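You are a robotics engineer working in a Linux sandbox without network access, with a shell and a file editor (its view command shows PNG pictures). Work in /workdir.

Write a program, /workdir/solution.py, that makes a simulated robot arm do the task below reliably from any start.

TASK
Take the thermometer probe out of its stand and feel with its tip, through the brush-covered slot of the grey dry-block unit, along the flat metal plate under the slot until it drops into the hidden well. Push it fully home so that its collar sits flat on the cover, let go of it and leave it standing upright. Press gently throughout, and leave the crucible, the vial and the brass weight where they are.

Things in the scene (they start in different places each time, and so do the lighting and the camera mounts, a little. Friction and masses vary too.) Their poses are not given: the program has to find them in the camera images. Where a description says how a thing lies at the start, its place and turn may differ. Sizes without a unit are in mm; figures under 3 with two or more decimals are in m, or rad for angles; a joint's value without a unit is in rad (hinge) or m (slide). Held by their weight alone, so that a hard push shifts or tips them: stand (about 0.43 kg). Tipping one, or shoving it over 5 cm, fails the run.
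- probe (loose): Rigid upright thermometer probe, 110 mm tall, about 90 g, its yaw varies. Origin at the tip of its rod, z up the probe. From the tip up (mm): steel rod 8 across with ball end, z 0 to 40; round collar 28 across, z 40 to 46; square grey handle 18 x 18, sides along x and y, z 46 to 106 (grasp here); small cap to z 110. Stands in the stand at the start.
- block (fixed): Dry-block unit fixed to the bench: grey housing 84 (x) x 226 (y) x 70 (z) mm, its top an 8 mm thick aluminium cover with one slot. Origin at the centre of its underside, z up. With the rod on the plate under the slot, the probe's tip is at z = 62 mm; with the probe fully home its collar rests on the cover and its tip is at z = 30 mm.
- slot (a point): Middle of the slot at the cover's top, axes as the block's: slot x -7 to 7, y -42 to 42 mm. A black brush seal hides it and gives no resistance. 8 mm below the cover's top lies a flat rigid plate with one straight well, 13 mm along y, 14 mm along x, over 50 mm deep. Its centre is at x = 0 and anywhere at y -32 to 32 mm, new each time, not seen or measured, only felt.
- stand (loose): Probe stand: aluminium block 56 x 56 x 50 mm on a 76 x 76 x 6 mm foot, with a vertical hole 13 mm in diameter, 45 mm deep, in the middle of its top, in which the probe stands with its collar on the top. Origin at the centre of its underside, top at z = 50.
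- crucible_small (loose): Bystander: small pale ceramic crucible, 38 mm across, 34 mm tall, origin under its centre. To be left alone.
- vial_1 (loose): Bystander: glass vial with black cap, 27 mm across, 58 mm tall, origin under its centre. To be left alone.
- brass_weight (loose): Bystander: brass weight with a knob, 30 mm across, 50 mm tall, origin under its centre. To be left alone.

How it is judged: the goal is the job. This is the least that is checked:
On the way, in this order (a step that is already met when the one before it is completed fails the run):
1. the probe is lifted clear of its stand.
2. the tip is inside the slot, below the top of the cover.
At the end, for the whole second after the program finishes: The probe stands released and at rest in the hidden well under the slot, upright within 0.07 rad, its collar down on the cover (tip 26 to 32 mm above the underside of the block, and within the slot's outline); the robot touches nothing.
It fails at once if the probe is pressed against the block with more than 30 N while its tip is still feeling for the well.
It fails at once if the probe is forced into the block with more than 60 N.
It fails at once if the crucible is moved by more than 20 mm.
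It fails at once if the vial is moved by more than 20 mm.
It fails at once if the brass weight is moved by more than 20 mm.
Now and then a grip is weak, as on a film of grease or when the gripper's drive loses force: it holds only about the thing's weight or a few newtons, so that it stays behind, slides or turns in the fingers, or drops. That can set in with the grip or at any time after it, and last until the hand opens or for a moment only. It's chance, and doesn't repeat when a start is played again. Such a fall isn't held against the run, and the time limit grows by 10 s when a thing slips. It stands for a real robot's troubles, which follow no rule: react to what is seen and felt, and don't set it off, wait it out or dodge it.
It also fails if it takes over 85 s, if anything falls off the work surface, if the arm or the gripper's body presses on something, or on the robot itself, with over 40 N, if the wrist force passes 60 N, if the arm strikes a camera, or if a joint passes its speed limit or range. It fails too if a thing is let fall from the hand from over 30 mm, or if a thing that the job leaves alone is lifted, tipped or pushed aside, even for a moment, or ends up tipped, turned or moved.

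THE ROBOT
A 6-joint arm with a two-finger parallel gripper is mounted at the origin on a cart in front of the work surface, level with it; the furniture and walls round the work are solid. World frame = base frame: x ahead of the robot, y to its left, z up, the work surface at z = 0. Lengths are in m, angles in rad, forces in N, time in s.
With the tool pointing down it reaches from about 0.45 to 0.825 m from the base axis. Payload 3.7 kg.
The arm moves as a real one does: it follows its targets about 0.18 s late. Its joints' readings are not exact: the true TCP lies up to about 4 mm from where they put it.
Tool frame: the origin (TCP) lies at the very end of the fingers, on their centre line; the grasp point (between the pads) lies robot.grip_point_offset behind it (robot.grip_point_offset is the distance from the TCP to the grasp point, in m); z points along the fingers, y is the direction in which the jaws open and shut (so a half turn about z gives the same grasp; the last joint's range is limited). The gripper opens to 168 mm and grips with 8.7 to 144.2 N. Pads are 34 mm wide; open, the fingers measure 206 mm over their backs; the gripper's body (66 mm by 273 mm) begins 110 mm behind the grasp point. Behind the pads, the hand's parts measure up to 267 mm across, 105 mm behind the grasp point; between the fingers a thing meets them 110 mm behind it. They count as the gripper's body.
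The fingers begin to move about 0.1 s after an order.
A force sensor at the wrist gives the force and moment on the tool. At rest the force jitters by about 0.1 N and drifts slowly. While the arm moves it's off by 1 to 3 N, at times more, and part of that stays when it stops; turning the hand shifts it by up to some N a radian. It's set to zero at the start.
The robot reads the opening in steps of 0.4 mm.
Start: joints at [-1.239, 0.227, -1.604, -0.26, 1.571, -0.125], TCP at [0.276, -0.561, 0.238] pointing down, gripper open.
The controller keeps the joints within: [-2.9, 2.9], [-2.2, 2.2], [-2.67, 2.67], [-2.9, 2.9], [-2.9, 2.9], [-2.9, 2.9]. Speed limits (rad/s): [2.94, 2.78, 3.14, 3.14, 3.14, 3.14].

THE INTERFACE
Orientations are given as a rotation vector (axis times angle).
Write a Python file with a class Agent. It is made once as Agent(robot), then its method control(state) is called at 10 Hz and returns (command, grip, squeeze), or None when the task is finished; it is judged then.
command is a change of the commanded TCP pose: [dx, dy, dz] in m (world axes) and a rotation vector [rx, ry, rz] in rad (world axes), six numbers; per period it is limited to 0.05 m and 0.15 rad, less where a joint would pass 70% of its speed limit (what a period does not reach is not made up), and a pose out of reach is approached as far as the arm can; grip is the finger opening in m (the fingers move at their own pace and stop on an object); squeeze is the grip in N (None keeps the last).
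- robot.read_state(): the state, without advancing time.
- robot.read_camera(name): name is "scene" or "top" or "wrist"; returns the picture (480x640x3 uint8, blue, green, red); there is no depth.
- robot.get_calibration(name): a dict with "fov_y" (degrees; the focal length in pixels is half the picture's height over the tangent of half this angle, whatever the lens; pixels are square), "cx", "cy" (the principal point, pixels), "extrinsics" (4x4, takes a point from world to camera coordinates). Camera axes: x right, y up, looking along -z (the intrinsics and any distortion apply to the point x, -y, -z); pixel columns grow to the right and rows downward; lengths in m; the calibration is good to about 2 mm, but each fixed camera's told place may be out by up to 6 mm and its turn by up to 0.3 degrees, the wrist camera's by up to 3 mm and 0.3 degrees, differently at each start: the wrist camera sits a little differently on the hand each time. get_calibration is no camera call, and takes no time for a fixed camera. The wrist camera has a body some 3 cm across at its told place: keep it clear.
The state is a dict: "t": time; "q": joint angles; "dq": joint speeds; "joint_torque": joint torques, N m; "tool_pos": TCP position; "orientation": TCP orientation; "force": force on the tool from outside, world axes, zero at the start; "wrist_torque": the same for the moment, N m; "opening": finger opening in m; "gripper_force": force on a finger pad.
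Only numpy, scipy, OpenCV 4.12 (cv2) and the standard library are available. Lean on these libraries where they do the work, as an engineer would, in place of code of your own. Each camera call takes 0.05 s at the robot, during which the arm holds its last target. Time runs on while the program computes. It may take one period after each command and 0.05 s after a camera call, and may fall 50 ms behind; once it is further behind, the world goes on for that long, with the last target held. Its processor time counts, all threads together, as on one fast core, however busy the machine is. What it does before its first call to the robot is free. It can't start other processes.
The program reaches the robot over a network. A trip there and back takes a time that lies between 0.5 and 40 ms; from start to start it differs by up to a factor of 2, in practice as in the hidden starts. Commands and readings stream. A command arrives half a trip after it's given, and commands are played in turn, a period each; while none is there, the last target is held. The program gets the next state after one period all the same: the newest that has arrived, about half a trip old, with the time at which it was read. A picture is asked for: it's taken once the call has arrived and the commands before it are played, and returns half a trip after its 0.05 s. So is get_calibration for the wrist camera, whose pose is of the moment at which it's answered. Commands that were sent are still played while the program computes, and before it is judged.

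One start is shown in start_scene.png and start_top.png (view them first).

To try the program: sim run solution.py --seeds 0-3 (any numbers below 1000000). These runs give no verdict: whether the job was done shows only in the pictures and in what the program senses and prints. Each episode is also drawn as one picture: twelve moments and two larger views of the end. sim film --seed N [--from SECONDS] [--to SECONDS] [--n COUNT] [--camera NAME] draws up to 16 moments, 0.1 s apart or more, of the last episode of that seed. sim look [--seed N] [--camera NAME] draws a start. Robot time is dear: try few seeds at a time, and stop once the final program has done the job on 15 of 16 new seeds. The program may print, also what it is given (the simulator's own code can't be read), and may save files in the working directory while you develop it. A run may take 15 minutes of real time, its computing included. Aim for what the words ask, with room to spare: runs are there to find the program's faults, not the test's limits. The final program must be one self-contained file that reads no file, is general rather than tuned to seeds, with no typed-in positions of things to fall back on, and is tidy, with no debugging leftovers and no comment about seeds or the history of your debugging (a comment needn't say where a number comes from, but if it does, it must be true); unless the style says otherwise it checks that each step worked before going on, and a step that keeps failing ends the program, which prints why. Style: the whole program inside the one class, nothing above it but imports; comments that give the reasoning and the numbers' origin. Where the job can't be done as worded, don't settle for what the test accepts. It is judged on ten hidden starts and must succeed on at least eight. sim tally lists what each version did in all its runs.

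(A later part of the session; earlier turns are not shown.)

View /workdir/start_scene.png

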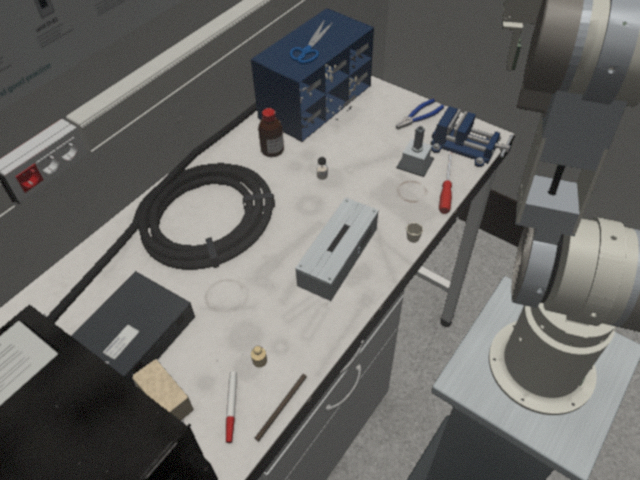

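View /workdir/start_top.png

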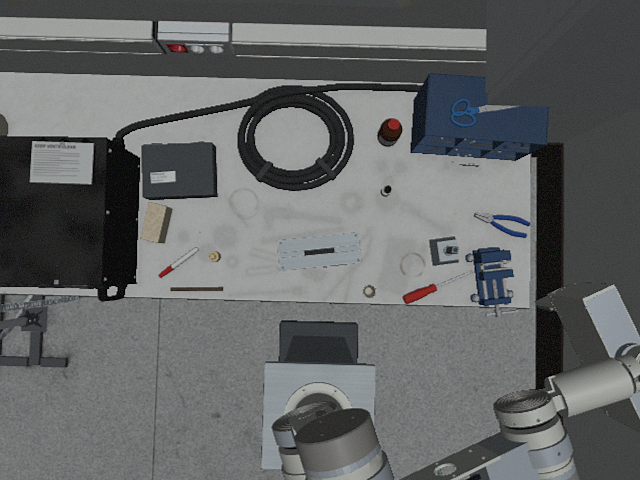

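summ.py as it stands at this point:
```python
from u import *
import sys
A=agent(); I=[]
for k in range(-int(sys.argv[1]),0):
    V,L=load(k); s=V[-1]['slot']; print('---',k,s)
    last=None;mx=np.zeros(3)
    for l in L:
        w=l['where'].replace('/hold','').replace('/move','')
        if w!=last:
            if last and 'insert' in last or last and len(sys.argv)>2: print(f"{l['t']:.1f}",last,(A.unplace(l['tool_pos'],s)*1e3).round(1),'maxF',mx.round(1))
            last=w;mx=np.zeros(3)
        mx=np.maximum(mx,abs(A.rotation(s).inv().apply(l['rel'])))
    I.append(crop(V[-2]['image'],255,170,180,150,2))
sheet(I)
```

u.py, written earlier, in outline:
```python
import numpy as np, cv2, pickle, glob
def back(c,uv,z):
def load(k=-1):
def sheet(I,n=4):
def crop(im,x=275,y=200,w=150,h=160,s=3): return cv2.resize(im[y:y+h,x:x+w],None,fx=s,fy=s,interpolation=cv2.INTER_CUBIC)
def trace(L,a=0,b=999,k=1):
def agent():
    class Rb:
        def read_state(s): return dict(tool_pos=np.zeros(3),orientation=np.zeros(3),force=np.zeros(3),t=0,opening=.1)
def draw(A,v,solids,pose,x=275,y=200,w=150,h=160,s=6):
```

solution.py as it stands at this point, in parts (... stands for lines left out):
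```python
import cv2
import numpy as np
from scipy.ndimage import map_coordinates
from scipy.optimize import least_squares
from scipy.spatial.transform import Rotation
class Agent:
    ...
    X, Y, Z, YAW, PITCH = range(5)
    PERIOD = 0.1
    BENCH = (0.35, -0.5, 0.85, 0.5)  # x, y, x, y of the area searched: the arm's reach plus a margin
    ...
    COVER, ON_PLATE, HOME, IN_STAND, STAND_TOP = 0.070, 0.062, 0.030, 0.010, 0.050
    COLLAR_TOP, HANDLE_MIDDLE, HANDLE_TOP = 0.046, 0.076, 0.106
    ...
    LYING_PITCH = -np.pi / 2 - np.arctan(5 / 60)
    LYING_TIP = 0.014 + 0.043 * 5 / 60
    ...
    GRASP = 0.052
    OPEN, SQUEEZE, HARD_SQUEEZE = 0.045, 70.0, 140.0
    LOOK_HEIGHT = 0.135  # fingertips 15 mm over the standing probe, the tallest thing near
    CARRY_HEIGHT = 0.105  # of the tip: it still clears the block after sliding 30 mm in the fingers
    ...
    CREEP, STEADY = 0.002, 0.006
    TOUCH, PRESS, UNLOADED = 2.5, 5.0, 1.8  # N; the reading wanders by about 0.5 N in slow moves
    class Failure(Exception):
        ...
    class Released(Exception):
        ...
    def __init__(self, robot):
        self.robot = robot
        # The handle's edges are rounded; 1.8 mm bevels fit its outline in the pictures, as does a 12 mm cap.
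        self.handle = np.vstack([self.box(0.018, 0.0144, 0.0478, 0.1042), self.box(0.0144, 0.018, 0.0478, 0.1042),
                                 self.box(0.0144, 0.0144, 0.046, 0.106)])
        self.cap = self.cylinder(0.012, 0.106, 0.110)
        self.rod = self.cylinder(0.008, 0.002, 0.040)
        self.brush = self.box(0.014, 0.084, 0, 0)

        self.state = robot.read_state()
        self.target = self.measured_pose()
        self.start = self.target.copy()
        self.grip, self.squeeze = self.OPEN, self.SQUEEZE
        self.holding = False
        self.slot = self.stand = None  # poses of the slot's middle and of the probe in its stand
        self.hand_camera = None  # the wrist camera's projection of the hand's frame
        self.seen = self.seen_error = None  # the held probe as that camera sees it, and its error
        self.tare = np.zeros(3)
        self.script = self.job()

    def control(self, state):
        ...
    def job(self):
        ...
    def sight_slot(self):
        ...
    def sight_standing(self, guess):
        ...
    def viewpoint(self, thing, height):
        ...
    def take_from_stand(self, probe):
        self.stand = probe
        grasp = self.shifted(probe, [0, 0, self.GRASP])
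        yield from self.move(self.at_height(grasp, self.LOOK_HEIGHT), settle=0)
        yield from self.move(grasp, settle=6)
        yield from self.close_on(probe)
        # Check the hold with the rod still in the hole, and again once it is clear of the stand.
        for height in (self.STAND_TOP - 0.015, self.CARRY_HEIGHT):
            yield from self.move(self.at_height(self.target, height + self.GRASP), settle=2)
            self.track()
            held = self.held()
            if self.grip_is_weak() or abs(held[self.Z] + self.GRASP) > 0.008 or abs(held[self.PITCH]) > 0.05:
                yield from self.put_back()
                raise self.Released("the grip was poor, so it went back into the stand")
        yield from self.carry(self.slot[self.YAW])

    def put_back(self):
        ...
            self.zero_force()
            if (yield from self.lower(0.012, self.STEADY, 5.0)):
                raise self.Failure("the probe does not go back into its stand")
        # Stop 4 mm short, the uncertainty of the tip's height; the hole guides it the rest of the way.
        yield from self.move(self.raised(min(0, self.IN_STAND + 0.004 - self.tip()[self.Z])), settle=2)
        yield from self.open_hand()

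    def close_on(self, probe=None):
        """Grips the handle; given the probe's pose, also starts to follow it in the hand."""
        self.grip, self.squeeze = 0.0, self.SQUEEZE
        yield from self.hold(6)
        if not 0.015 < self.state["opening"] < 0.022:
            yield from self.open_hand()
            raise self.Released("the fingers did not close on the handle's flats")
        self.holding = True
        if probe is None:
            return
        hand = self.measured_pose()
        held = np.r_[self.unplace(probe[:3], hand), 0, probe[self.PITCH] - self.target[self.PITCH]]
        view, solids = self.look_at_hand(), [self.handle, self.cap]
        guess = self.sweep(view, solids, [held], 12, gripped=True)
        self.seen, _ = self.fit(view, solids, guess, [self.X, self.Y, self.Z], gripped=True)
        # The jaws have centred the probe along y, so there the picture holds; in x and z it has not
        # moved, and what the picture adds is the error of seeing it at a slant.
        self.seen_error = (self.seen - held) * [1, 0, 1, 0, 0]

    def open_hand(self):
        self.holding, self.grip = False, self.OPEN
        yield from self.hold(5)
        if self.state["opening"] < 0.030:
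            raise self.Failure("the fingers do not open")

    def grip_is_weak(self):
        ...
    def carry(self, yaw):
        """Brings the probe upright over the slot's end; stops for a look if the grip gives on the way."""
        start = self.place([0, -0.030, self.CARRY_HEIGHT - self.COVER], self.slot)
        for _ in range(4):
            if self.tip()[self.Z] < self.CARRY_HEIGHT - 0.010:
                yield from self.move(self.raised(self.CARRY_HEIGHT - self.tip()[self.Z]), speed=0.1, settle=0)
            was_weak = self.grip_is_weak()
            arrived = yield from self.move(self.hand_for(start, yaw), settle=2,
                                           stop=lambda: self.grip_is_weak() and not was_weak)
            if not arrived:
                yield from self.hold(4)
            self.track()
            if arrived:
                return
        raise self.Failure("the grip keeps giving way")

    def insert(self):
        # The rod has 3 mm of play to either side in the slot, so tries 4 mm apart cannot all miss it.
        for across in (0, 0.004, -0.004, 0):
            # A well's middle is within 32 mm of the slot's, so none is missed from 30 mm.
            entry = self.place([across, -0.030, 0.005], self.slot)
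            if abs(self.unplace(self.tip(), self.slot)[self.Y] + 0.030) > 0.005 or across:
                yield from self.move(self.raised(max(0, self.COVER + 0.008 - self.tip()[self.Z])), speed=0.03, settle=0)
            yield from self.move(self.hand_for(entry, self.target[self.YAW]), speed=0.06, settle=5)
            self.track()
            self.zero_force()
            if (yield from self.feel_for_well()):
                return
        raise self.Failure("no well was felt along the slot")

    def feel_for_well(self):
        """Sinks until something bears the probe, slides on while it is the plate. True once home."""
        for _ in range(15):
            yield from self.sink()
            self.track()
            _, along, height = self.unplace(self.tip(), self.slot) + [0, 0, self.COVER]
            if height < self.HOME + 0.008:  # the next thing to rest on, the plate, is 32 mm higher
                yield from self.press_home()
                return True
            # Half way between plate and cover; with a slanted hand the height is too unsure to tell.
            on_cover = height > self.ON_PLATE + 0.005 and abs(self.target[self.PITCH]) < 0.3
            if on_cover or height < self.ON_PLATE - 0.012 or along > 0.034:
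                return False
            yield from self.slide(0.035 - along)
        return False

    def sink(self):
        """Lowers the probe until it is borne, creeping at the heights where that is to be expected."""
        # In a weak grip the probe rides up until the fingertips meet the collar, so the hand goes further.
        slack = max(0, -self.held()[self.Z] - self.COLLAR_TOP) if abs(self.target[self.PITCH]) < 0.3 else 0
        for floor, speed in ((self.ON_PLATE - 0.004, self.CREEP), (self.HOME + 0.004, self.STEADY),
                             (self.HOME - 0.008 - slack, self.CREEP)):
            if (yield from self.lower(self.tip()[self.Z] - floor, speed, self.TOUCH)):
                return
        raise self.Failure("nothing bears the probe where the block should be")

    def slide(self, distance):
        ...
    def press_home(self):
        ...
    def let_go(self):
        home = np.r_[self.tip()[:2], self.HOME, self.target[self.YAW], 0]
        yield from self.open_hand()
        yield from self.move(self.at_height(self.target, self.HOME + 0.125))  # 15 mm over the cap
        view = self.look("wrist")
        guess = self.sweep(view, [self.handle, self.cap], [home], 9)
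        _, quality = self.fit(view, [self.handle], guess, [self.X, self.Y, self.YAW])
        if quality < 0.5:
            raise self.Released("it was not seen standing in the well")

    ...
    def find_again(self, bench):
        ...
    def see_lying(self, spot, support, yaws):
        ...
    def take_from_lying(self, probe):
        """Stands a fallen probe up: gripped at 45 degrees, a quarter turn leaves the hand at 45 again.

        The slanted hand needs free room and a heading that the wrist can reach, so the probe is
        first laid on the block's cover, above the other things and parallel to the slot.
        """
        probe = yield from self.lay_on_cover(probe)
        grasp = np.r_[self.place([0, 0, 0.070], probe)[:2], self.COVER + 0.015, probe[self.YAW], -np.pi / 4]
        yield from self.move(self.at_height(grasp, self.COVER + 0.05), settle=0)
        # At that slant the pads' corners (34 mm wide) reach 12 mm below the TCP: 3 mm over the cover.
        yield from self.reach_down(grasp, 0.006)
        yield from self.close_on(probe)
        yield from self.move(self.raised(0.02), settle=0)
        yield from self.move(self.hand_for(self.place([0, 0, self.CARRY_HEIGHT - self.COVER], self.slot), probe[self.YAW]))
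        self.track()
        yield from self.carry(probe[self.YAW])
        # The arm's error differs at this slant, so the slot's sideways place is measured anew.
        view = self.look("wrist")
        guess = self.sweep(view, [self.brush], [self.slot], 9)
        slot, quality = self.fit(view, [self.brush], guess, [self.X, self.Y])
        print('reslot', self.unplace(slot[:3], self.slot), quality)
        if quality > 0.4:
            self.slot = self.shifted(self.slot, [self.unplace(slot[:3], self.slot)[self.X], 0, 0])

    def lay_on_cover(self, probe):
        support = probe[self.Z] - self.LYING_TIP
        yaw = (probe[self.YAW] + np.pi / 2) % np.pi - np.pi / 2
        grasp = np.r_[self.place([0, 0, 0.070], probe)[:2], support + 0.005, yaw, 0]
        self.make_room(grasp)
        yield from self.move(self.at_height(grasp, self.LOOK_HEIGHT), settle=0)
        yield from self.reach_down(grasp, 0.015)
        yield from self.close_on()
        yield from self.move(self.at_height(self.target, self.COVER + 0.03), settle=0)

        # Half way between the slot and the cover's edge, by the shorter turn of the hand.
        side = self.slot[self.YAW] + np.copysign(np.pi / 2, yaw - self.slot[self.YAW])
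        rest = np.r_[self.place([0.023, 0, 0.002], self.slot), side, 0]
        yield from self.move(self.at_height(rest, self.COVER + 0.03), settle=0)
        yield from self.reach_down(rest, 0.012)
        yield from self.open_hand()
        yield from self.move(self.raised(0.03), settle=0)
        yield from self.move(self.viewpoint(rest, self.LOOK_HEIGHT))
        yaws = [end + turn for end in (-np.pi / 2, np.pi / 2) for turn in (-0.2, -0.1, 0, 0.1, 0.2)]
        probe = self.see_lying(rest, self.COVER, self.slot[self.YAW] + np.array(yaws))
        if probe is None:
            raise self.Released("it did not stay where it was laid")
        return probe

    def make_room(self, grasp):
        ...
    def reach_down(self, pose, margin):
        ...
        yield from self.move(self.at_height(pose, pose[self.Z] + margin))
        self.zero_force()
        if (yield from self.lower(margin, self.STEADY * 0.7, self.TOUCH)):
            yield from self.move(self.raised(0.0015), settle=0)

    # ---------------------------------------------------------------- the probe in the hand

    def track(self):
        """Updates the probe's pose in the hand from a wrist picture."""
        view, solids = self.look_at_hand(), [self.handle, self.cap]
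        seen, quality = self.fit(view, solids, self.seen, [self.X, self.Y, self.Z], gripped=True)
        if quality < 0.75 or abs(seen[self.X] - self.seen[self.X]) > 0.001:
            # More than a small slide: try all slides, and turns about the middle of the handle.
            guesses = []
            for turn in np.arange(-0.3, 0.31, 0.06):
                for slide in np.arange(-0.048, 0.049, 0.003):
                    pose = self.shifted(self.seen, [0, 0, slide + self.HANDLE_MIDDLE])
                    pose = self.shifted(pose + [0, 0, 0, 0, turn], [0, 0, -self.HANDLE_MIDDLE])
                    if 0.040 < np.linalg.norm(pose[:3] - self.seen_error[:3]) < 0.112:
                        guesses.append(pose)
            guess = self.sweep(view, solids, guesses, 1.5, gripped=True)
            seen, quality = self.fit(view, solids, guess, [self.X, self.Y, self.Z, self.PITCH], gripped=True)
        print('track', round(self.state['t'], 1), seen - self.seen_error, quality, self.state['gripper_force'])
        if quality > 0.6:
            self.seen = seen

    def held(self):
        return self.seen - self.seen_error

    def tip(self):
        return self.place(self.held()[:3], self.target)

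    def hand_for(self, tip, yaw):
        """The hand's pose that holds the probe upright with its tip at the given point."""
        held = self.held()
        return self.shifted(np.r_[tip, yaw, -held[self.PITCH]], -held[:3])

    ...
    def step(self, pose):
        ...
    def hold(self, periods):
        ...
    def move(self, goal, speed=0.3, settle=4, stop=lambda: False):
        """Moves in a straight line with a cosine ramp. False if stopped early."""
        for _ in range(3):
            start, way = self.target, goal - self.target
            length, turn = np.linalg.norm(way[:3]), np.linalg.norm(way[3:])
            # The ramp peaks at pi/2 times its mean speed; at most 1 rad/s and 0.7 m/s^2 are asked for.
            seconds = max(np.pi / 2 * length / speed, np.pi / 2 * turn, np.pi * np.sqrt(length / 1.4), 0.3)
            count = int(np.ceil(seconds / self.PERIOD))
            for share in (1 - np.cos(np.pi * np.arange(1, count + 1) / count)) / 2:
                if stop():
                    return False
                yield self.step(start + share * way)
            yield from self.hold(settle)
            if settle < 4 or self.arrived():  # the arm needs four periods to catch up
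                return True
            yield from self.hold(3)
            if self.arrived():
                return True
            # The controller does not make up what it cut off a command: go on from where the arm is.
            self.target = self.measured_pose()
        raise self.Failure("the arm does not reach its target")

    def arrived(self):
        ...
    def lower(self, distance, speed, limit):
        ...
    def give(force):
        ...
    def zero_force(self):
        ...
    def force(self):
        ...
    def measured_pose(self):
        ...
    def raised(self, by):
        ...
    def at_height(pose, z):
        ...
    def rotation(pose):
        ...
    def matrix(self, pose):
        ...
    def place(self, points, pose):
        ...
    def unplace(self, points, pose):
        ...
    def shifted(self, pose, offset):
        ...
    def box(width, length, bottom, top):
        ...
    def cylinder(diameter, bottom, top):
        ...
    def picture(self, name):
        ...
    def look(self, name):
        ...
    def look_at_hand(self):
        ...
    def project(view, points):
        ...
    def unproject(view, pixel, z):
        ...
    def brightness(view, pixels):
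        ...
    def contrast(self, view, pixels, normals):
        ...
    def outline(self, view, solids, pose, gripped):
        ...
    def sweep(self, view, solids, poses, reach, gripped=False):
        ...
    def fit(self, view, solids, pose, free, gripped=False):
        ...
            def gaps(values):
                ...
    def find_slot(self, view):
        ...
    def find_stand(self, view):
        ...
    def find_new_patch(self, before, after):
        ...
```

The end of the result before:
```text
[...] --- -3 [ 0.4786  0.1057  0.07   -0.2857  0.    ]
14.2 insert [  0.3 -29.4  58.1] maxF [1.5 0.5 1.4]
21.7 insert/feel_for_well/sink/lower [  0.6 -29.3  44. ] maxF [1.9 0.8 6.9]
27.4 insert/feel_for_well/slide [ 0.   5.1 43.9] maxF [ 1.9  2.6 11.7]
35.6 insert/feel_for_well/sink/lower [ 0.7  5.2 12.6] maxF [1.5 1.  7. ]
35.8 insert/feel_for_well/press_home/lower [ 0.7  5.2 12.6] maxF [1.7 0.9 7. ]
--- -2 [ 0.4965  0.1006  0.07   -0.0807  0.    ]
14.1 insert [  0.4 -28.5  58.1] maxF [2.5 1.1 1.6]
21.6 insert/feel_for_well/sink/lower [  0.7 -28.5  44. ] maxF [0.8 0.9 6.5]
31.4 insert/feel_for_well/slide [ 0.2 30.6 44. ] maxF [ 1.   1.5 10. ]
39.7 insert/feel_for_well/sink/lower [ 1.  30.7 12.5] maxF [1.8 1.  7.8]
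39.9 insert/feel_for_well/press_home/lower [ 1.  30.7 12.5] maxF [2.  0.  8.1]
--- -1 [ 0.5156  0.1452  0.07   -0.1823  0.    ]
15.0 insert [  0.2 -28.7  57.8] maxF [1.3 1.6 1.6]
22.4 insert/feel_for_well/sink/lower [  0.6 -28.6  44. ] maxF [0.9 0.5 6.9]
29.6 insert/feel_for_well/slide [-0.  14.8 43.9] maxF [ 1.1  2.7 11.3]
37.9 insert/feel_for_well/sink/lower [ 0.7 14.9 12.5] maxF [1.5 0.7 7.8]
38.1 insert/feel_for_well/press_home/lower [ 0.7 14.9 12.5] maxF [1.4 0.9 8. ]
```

```bash
cd /workdir; cat > drop.py <<'E'
B2=Agent
class Agent(B2):
    n=0
    def hook(s,st,where,out):
        if 'take_from_stand/carry' in where or s.n: s.n+=1
        if K<s.n<=K+3: return out[0],0.024,out[2]
        return out
E
(echo K=3; cat drop.py) > x.py; ./mk.sh x.py; sim run dev.py --seeds 5; python3 summ.py 1 all;  python3 -c "
from u import *
V,L=load(); sheet([cv2.putText(v['image'].copy(),'%d %.1f'%(i,v['state']['t']),(5,20),0,.7,(0,0,255),2) for i,v in enumerate(V)][8:],3)"
```

View /workdir/m.png

```text
seed 5: stopped at 85.00 s: out of time (85.0 s, 0.73 s of it while the program computed)
  peaks (forces smoothed over 0.04 s; joint_speed as a share of its limit): {'wrist_N': 8.93, 'joint_speed': 0.39}
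  printed:
    stand 0.7891336679458618
    track 10.5 [-0.0002 -0.0015 -0.0526  0.      0.    ] 1.0 69.99296307563782
    track 11.5 [-0.0001 -0.0015 -0.0525  0.      0.    ] 1.0 69.9919867515564
      WEAK 12.2 0 take_from_stand/carry/move
    At 12.6 s the probe has to be picked up again: it slipped out of the fingers.
      firm/open 12.7 0 find_again/hold
    lying [ 0.5103 -0.0851  0.0176 -2.1096 -1.6539] 0.6470588235294118
    lying [ 0.5252  0.0683  0.0876 -1.7604 -1.6539] 0.8238993710691824
    track 45.7 [ 0.0642 -0.0003 -0.0508  0.     -0.9585] 0.6744186046511628 69.9739408493042
    track 46.8 [ 0.0725 -0.0005 -0.0349  0.     -1.2427] 0.6190476190476191 69.97413039207458
    reslot [-0.0032 -0.0043  0.    ] 0.9864864864864865
    track 48.7 [ 0.0515 -0.0011 -0.0535  0.     -0.875 ] 0.7619047619047619 69.97563242912292
    track 61.2 [ 0.051  -0.0013 -0.0544  0.     -0.875 ] 0.7727272727272727 69.97715592384338
    track 70.4 [ 0.0475  0.0003 -0.0524  0.     -0.7504] 0.6222222222222222 69.95364189147949
    track 72.4 [ 0.0292  0.0049 -0.0282  0.     -0.1516] 0.5094339622641509 69.9835753440857
    track 75.5 [ 0.0632  0.     -0.0527  0.     -0.9568] 0.6046511627906976 69.97443437576294
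    track 79.4 [ 0.0507 -0.0011 -0.0542  0.     -0.8542] 0.7619047619047619 70.03489916762646
seed 5 drawn, picture: /workdir/pics/film_9_5.png
1 run
--- -1 [ 0.5156  0.1452  0.07   -0.1823  0.    ]
4.0 sight_slot [-40.6   2.4  65.9] maxF [2.4 2.6 2. ]
7.2 sight_standing [  36.8 -331.8   65.6] maxF [2.2 2.5 1.8]
9.2 take_from_stand [  76.5 -327.    -7.2] maxF [1.3 2.  2.1]
9.8 take_from_stand/close_on [  76.4 -327.    -7.4] maxF [0.5 1.  1.6]
11.7 take_from_stand [  76.  -326.9   86.5] maxF [1.1 1.9 2.7]
13.6 take_from_stand/carry [  0.5 -29.6  88. ] maxF [2.  3.4 2. ]
15.0 insert [  0.2 -28.7  57.8] maxF [1.3 1.6 1.6]
22.4 insert/feel_for_well/sink/lower [  0.6 -28.6  44. ] maxF [0.9 0.5 6.9]
29.6 insert/feel_for_well/slide [-0.  14.8 43.9] maxF [ 1.1  2.7 11.3]
37.9 insert/feel_for_well/sink/lower [ 0.7 14.9 12.5] maxF [1.5 0.7 7.8]
38.1 insert/feel_for_well/press_home/lower [ 0.7 14.9 12.5] maxF [1.4 0.9 8. ]
38.6 let_go/open_hand [-0.1 14.7 11.6] maxF [1.7 0.9 8.1]
```

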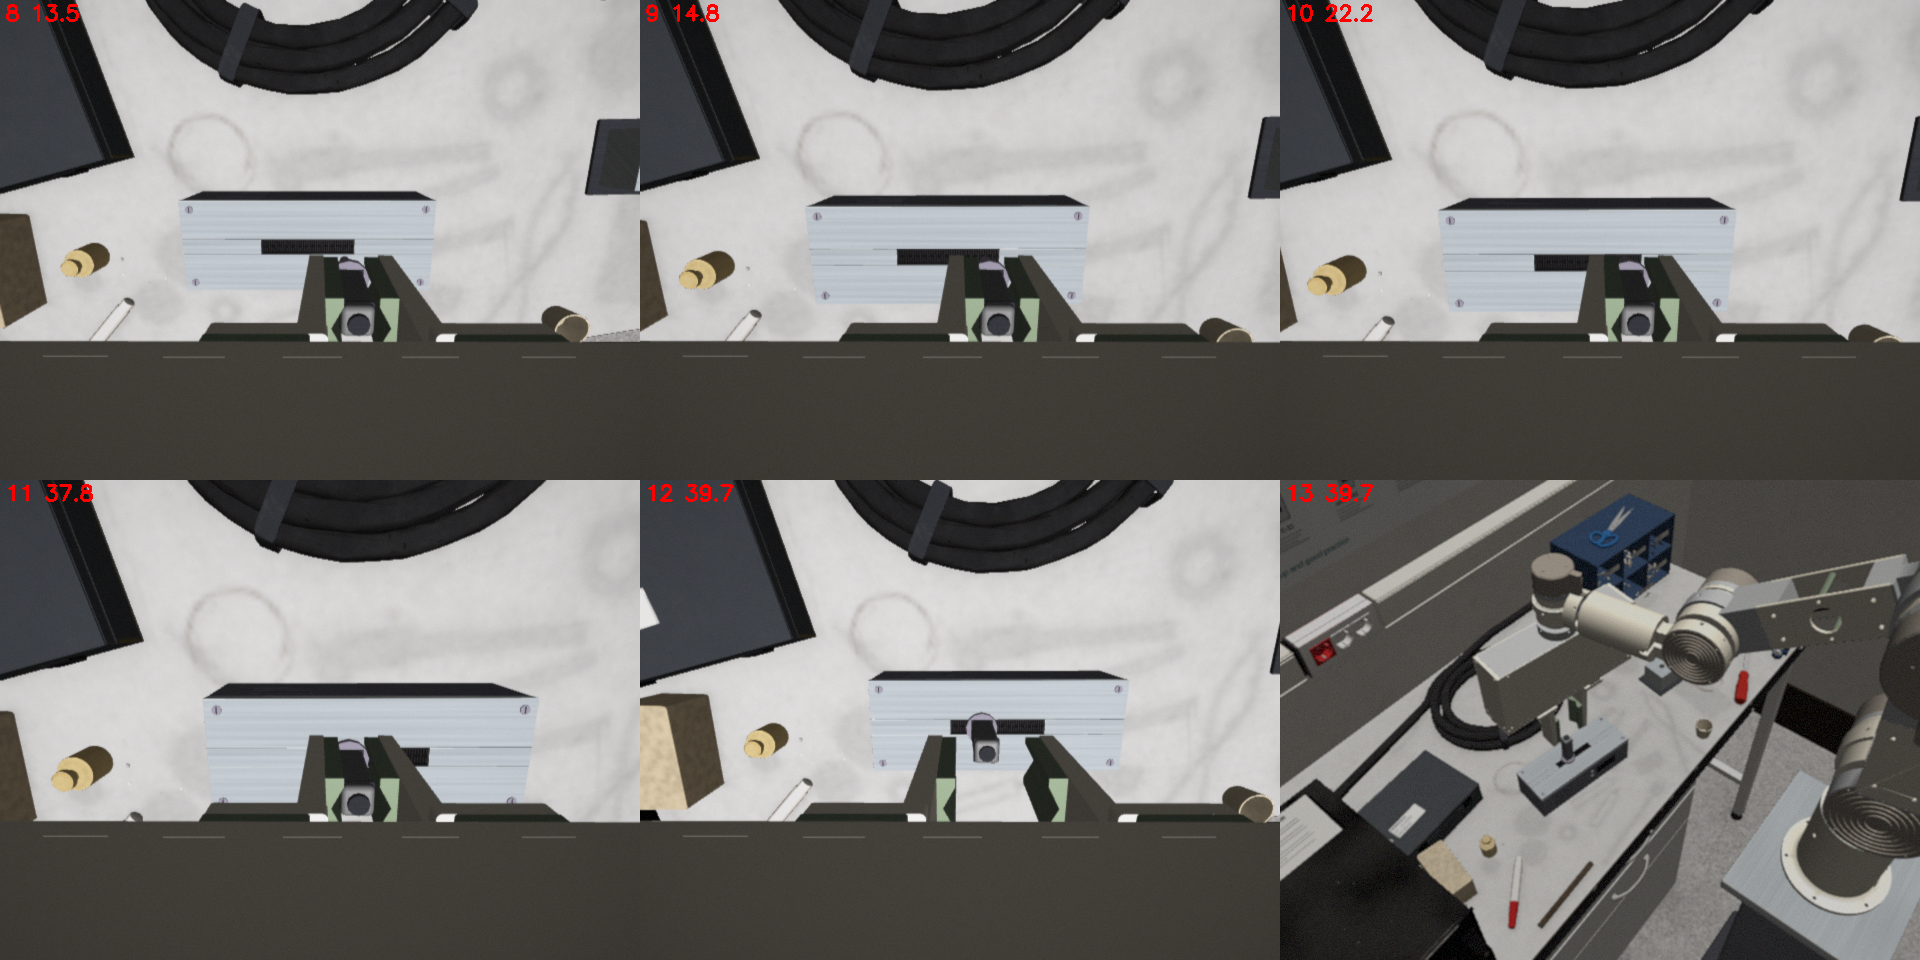

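```bash
cd /workdir; sim film --seed 5 --from 12 --to 50 --n 16 --camera scene;  sim film --seed 5 --from 18 --to 78 --n 16 --camera wrist
```

```text
picture: /workdir/pics/part_0_5.png
picture: /workdir/pics/part_1_5.png
```

View /workdir/pics/part_0_5.png

View /workdir/pics/part_1_5.png

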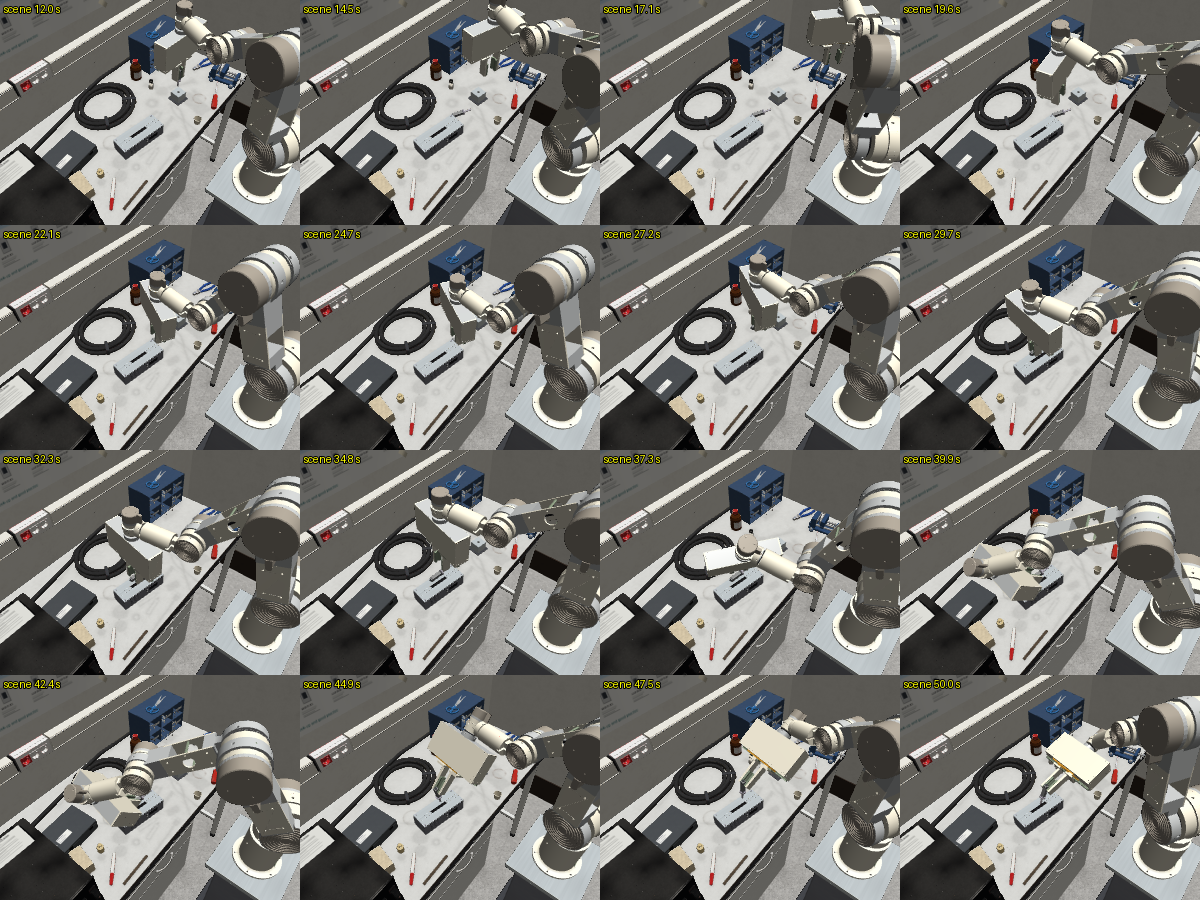

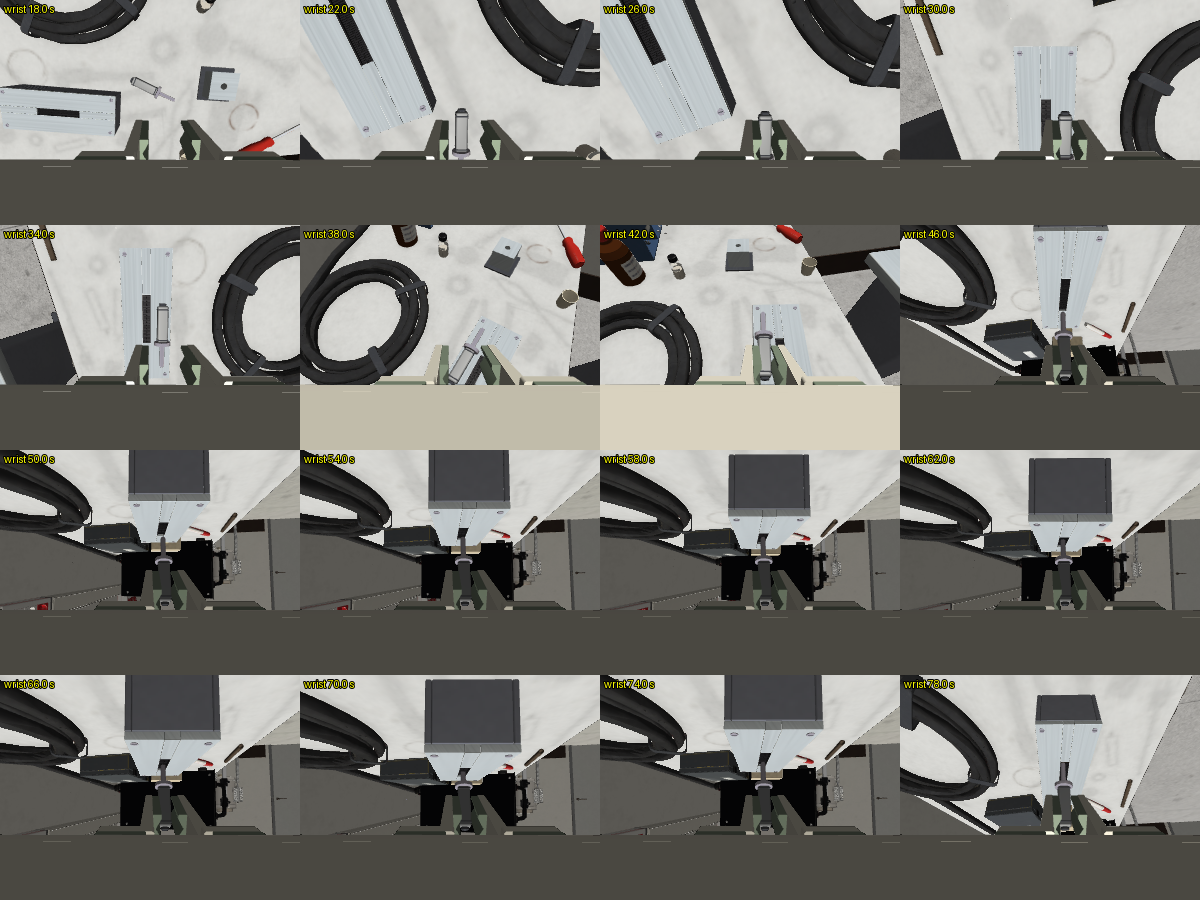

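```bash
cd /workdir; cat > e.py <<'E'
s=open('solution.py').read()
def rep(a,b):
    global s
    assert s.count(a)==1,(s.count(a),a); s=s.replace(a,b)
rep('''        yield from self.close_on(probe)
        # Check the hold''','''        yield from self.close_hand()
        # The jaws have centred the probe along y, so there the picture holds. In x and z it has not
        # moved, and what the picture adds is the error of seeing it at a slant.
        held = np.r_[self.unplace(probe[:3], self.measured_pose()), 0, 0]
        view, solids = self.look_at_hand(), [self.handle, self.cap]
        guess = self.sweep(view, solids, [held], 12, gripped=True)
        seen, quality = self.fit(view, solids, guess, [self.X, self.Y, self.Z], gripped=True)
        if quality < 0.6:
            yield from self.open_hand()
            raise self.Released("it was not seen between the fingers")
        self.held_error = (seen - held) * [1, 0, 1, 0, 0]
        self.held, self.slanted = seen - self.held_error, False

        # Check the hold''')
a=s.index('    def close_on('); b=s.index('    def open_hand(')
s=s[:a]+'''    def close_hand(self):
        self.grip, self.squeeze = 0.0, self.SQUEEZE
        yield from self.hold(6)
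        if not 0.015 < self.state["opening"] < 0.022:
            yield from self.open_hand()
            raise self.Released("the fingers did not close on the handle's flats")
        self.holding = True

'''+s[b:]
rep('''            held = self.held()
            if self.grip_is_weak() or abs(held[self.Z] + self.GRASP) > 0.008 or abs(held[self.PITCH]) > 0.05:''',
'''            if self.grip_is_weak() or abs(self.held[self.Z] + self.GRASP) > 0.008 or abs(self.held[self.PITCH]) > 0.05:''')
rep('''        self.seen = self.seen_error = None  # the held probe as that camera sees it, and its error
''','''        self.held = np.zeros(5)  # the probe's pose in the hand's frame
        self.held_error = np.zeros(5)  # what the wrist camera adds to that pose
        self.slanted = False  # whether the probe is held at 45 degrees, as after a fall
''')
rep('''            if abs(self.unplace(self.tip(), self.slot)[self.Y] + 0.030) > 0.005 or across:
                yield from self.move(self.raised(max(0, self.COVER + 0.008 - self.tip()[self.Z])), speed=0.03, settle=0)
''','''            if self.tip()[self.Z] < entry[self.Z]:
                yield from self.move(self.raised(entry[self.Z] + 0.003 - self.tip()[self.Z]), speed=0.03, settle=0)
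''')
rep("height > self.ON_PLATE + 0.005 and abs(self.target[self.PITCH]) < 0.3","height > self.ON_PLATE + 0.005 and not self.slanted")
rep("slack = max(0, -self.held()[self.Z] - self.COLLAR_TOP) if abs(self.target[self.PITCH]) < 0.3 else 0","slack = 0 if self.slanted else max(0, -self.held[self.Z] - self.COLLAR_TOP)")
rep('''        yield from self.move(self.at_height(self.target, self.HOME + 0.125))  # 15 mm over the cap
''','''        above = self.at_height(home, self.HOME + 0.135)  # 25 mm over the cap
        if self.slanted:
            yield from self.move(self.at_height(self.target, above[self.Z]), settle=0)
        yield from self.move(above)
''')
rep("[home], 9)","[home], 12)")
rep('''        yield from self.close_on(probe)
        yield from self.move(self.raised(0.02)''','''        yield from self.close_hand()
        x, _, z = self.unplace(probe[:3], self.measured_pose())
        self.held, self.slanted = np.array([x, self.held[self.Y], z, 0, probe[self.PITCH] - grasp[self.PITCH]]), True
        yield from self.move(self.raised(0.02)''')
rep('''        yield from self.move(self.hand_for(self.place([0, 0, self.CARRY_HEIGHT - self.COVER], self.slot), probe[self.YAW]))
        self.track()
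        yield from self.carry(probe[self.YAW])
''','''        yield from self.carry(probe[self.YAW])
        yield from self.hold(3)
''')
rep('''            if self.tip()[self.Z] < self.CARRY_HEIGHT - 0.010:''','''            if self.tip()[self.Z] < self.CARRY_HEIGHT - 0.010:''')
rep("self.close_on()","self.close_hand()")
rep('''        yaw = (probe[self.YAW] + np.pi / 2) % np.pi - np.pi / 2
''','''        # Camera on the tip's side, as the slanted grasp will need it, unless the last joint (2.9 rad
        # to either side of the arm's heading) cannot turn that far.
        heading = np.arctan2(probe[self.Y], probe[self.X])
        turn = (probe[self.YAW] - heading + np.pi) % (2 * np.pi) - np.pi
        yaw = heading + (turn if abs(turn) < 2.3 else turn - np.copysign(np.pi, turn))
''')
a=s.index('    def track('); b=s.index('    def tip(')
s=s[:a]+'''    def track(self):
        """Updates the probe's pose in the hand from a wrist picture."""
        if self.slanted:  # the camera then has the dark room behind the dark handle
            return
        view, solids, last = self.look_at_hand(), [self.handle, self.cap], self.held + self.held_error
        seen, quality = self.fit(view, solids, last, [self.X, self.Y, self.Z], gripped=True)
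        if quality < 0.75 or abs(seen[self.X] - last[self.X]) > 0.001:
            # More than a small slide: try every slide that leaves the handle between the pads, and
            # turns about the handle's middle.
            guesses = []
            for z in -np.arange(self.COLLAR_TOP - 0.003, self.HANDLE_TOP, 0.003):
                middle = self.shifted(self.at_height(last, z + self.held_error[self.Z]), [0, 0, self.HANDLE_MIDDLE])
                guesses += [self.shifted(middle + [0, 0, 0, 0, turn], [0, 0, -self.HANDLE_MIDDLE])
                            for turn in np.arange(-0.3, 0.31, 0.06)]
            guess = self.sweep(view, solids, guesses, 1.5, gripped=True)
            seen, quality = self.fit(view, solids, guess, [self.X, self.Y, self.Z, self.PITCH], gripped=True)
        print('track', round(self.state['t'], 1), seen - self.held_error, round(quality, 2), round(self.state['gripper_force']))
        if quality > 0.7:
            self.held = seen - self.held_error

'''+s[b:]
rep("self.place(self.held()[:3], self.target)","self.place(self.held[:3], self.target)")
rep('''        held = self.held()
        return self.shifted(np.r_[tip, yaw, -held[self.PITCH]], -held[:3])''','''        return self.shifted(np.r_[tip, yaw, -self.held[self.PITCH]], -self.held[:3])''')
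rep("at most 1 rad/s","at most 1.2 rad/s"); rep("np.pi / 2 * turn,","np.pi / 2 * turn / 1.2,")
open('solution.py','w').write(s)
m=open('mk.sh').read()
m=m.replace("seen=s.seen,err=s.seen_error","held=s.held,err=s.held_error").replace("        if out is None: s.dump()","        if out is None or st['t']>84.3 and not hasattr(s,'dd'): s.dd=1; s.dump()")
open('mk.sh','w').write(m)
E
python3 e.py; cat > all.py <<'E'
from u import *
import sys
V,L=load(int(sys.argv[1])); sheet([cv2.putText(v['image'].copy(),'%d %.1f'%(i,v['state']['t']),(5,20),0,.7,(0,0,255),2) for i,v in enumerate(V)][int(sys.argv[2]):],3)
E
(echo K=6; cat drop.py) > x.py; ./mk.sh x.py; sim run dev.py --seeds 6; python3 summ.py 1 all;  python3 all.py -1 8
```

View /workdir/m.png

```text
seed 6: ran (72.46 s, 0.21 s of it while the program computed)
  peaks (forces smoothed over 0.04 s; joint_speed as a share of its limit): {'wrist_N': 9.11, 'joint_speed': 0.37}
  printed:
    stand 0.7974255084991455
    track 9.9 [ 0.0001 -0.0016 -0.0516  0.      0.    ] 0.94 70
    track 10.9 [ 0.0002 -0.0016 -0.0514  0.      0.    ] 0.94 70
      WEAK 11.9 0 take_from_stand/carry/move
    At 12.3 s the probe has to be picked up again: it slipped out of the fingers.
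      firm/open 12.4 0 find_again/hold
    lying [ 0.4477 -0.033   0.0176  1.5302 -1.6539] 0.5491803278688525
    lying [ 0.527   0.18    0.0876  1.4925 -1.6539] 0.8402366863905325
    reslot [-0.0006  0.0023  0.    ] 1.0
    Done at 71.0 s: the probe stands in the well.
    /workdir/d/r_17992231491.pk
seed 6 drawn, picture: /workdir/pics/film_10_6.png
1 run
--- -1 [ 0.4959  0.1007  0.07   -0.0808  0.    ]
3.8 sight_slot [-37.8  -0.4  65.9] maxF [3.3 2.1 2.8]
6.6 sight_standing [ -16.3 -257.6   65.6] maxF [2.5 2.4 1.2]
8.6 take_from_stand [  22.4 -265.2   -7.2] maxF [2.3 1.  2.3]
9.3 take_from_stand/close_hand [  22.3 -265.1   -7.4] maxF [1.6 0.3 1.2]
11.1 take_from_stand [  21.9 -264.9   86.5] maxF [2.  1.5 2.7]
12.4 take_from_stand/carry [  5.4 -80.5  87.6] maxF [2.3 2.4 1.1]
18.5 find_again [ -73.1 -235.    90.6] maxF [3.7 3.  2.7]
20.6 take_from_lying/lay_on_cover [ -35.4 -206.9   64.7] maxF [3.5 3.1 1.6]
22.0 take_from_lying/lay_on_cover/reach_down [ -33.5 -207.3  -48.3] maxF [2.6 2.7 2.4]
25.6 take_from_lying/lay_on_cover/reach_down/lower [ -34.3 -207.   -64.3] maxF [0.6 0.6 0.8]
26.2 take_from_lying/lay_on_cover/close_hand [ -34.3 -207.   -64.6] maxF [0.2 0.4 0.3]
28.4 take_from_lying/lay_on_cover [21.7 -3.9 29.4] maxF [1.8 2.1 3.2]
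29.2 take_from_lying/lay_on_cover/reach_down [23.9 -0.2 14.8] maxF [0.7 0.8 2.1]
31.9 take_from_lying/lay_on_cover/reach_down/lower [24.7 -0.1  5. ] maxF [2.1 0.6 9.9]
32.2 take_from_lying/lay_on_cover/reach_down [24.2 -0.1  5.1] maxF [2.2 0.3 9.9]
32.7 take_from_lying/lay_on_cover/open_hand [23.3 -0.2  5.2] maxF [0.7 0.6 5. ]
34.3 take_from_lying/lay_on_cover [ 23.5 -39.8  65. ] maxF [1.4 1.5 2.4]
35.4 take_from_lying [24.5  8.5 49.8] maxF [1.  1.9 2.3]
36.3 take_from_lying/reach_down [25.1 11.6 22. ] maxF [1.3 1.5 1.5]
37.8 take_from_lying/reach_down/lower [24.9 11.7 15.6] maxF [0.5 0.8 0.3]
38.4 take_from_lying/close_hand [24.9 11.7 15.3] maxF [0.3 0.4 0.2]
38.8 take_from_lying [25.7 11.4 33.2] maxF [0.6 0.4 2.9]
41.2 take_from_lying/carry [ -1.  -26.5 105.6] maxF [2.1 1.5 2.4]
41.5 take_from_lying [ -0.9 -26.7 105.4] maxF [0.5 1.4 0.3]
42.8 insert [ -1.4 -26.6  75.6] maxF [0.6 1.4 1.5]
50.0 insert/feel_for_well/sink/lower [ -1.3 -26.6  61.7] maxF [1.5 0.7 5.6]
60.0 insert/feel_for_well/slide [-1.6 33.6 61.7] maxF [1.9 1.5 8.9]
68.1 insert/feel_for_well/sink/lower [-1.2 33.7 30.4] maxF [1.3 1.  6.3]
68.3 insert/feel_for_well/press_home/lower [-1.2 33.7 30.4] maxF [1.4 1.  7.1]
68.8 let_go/open_hand [-1.7 33.6 29.8] maxF [1.3 1.1 7.1]
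```

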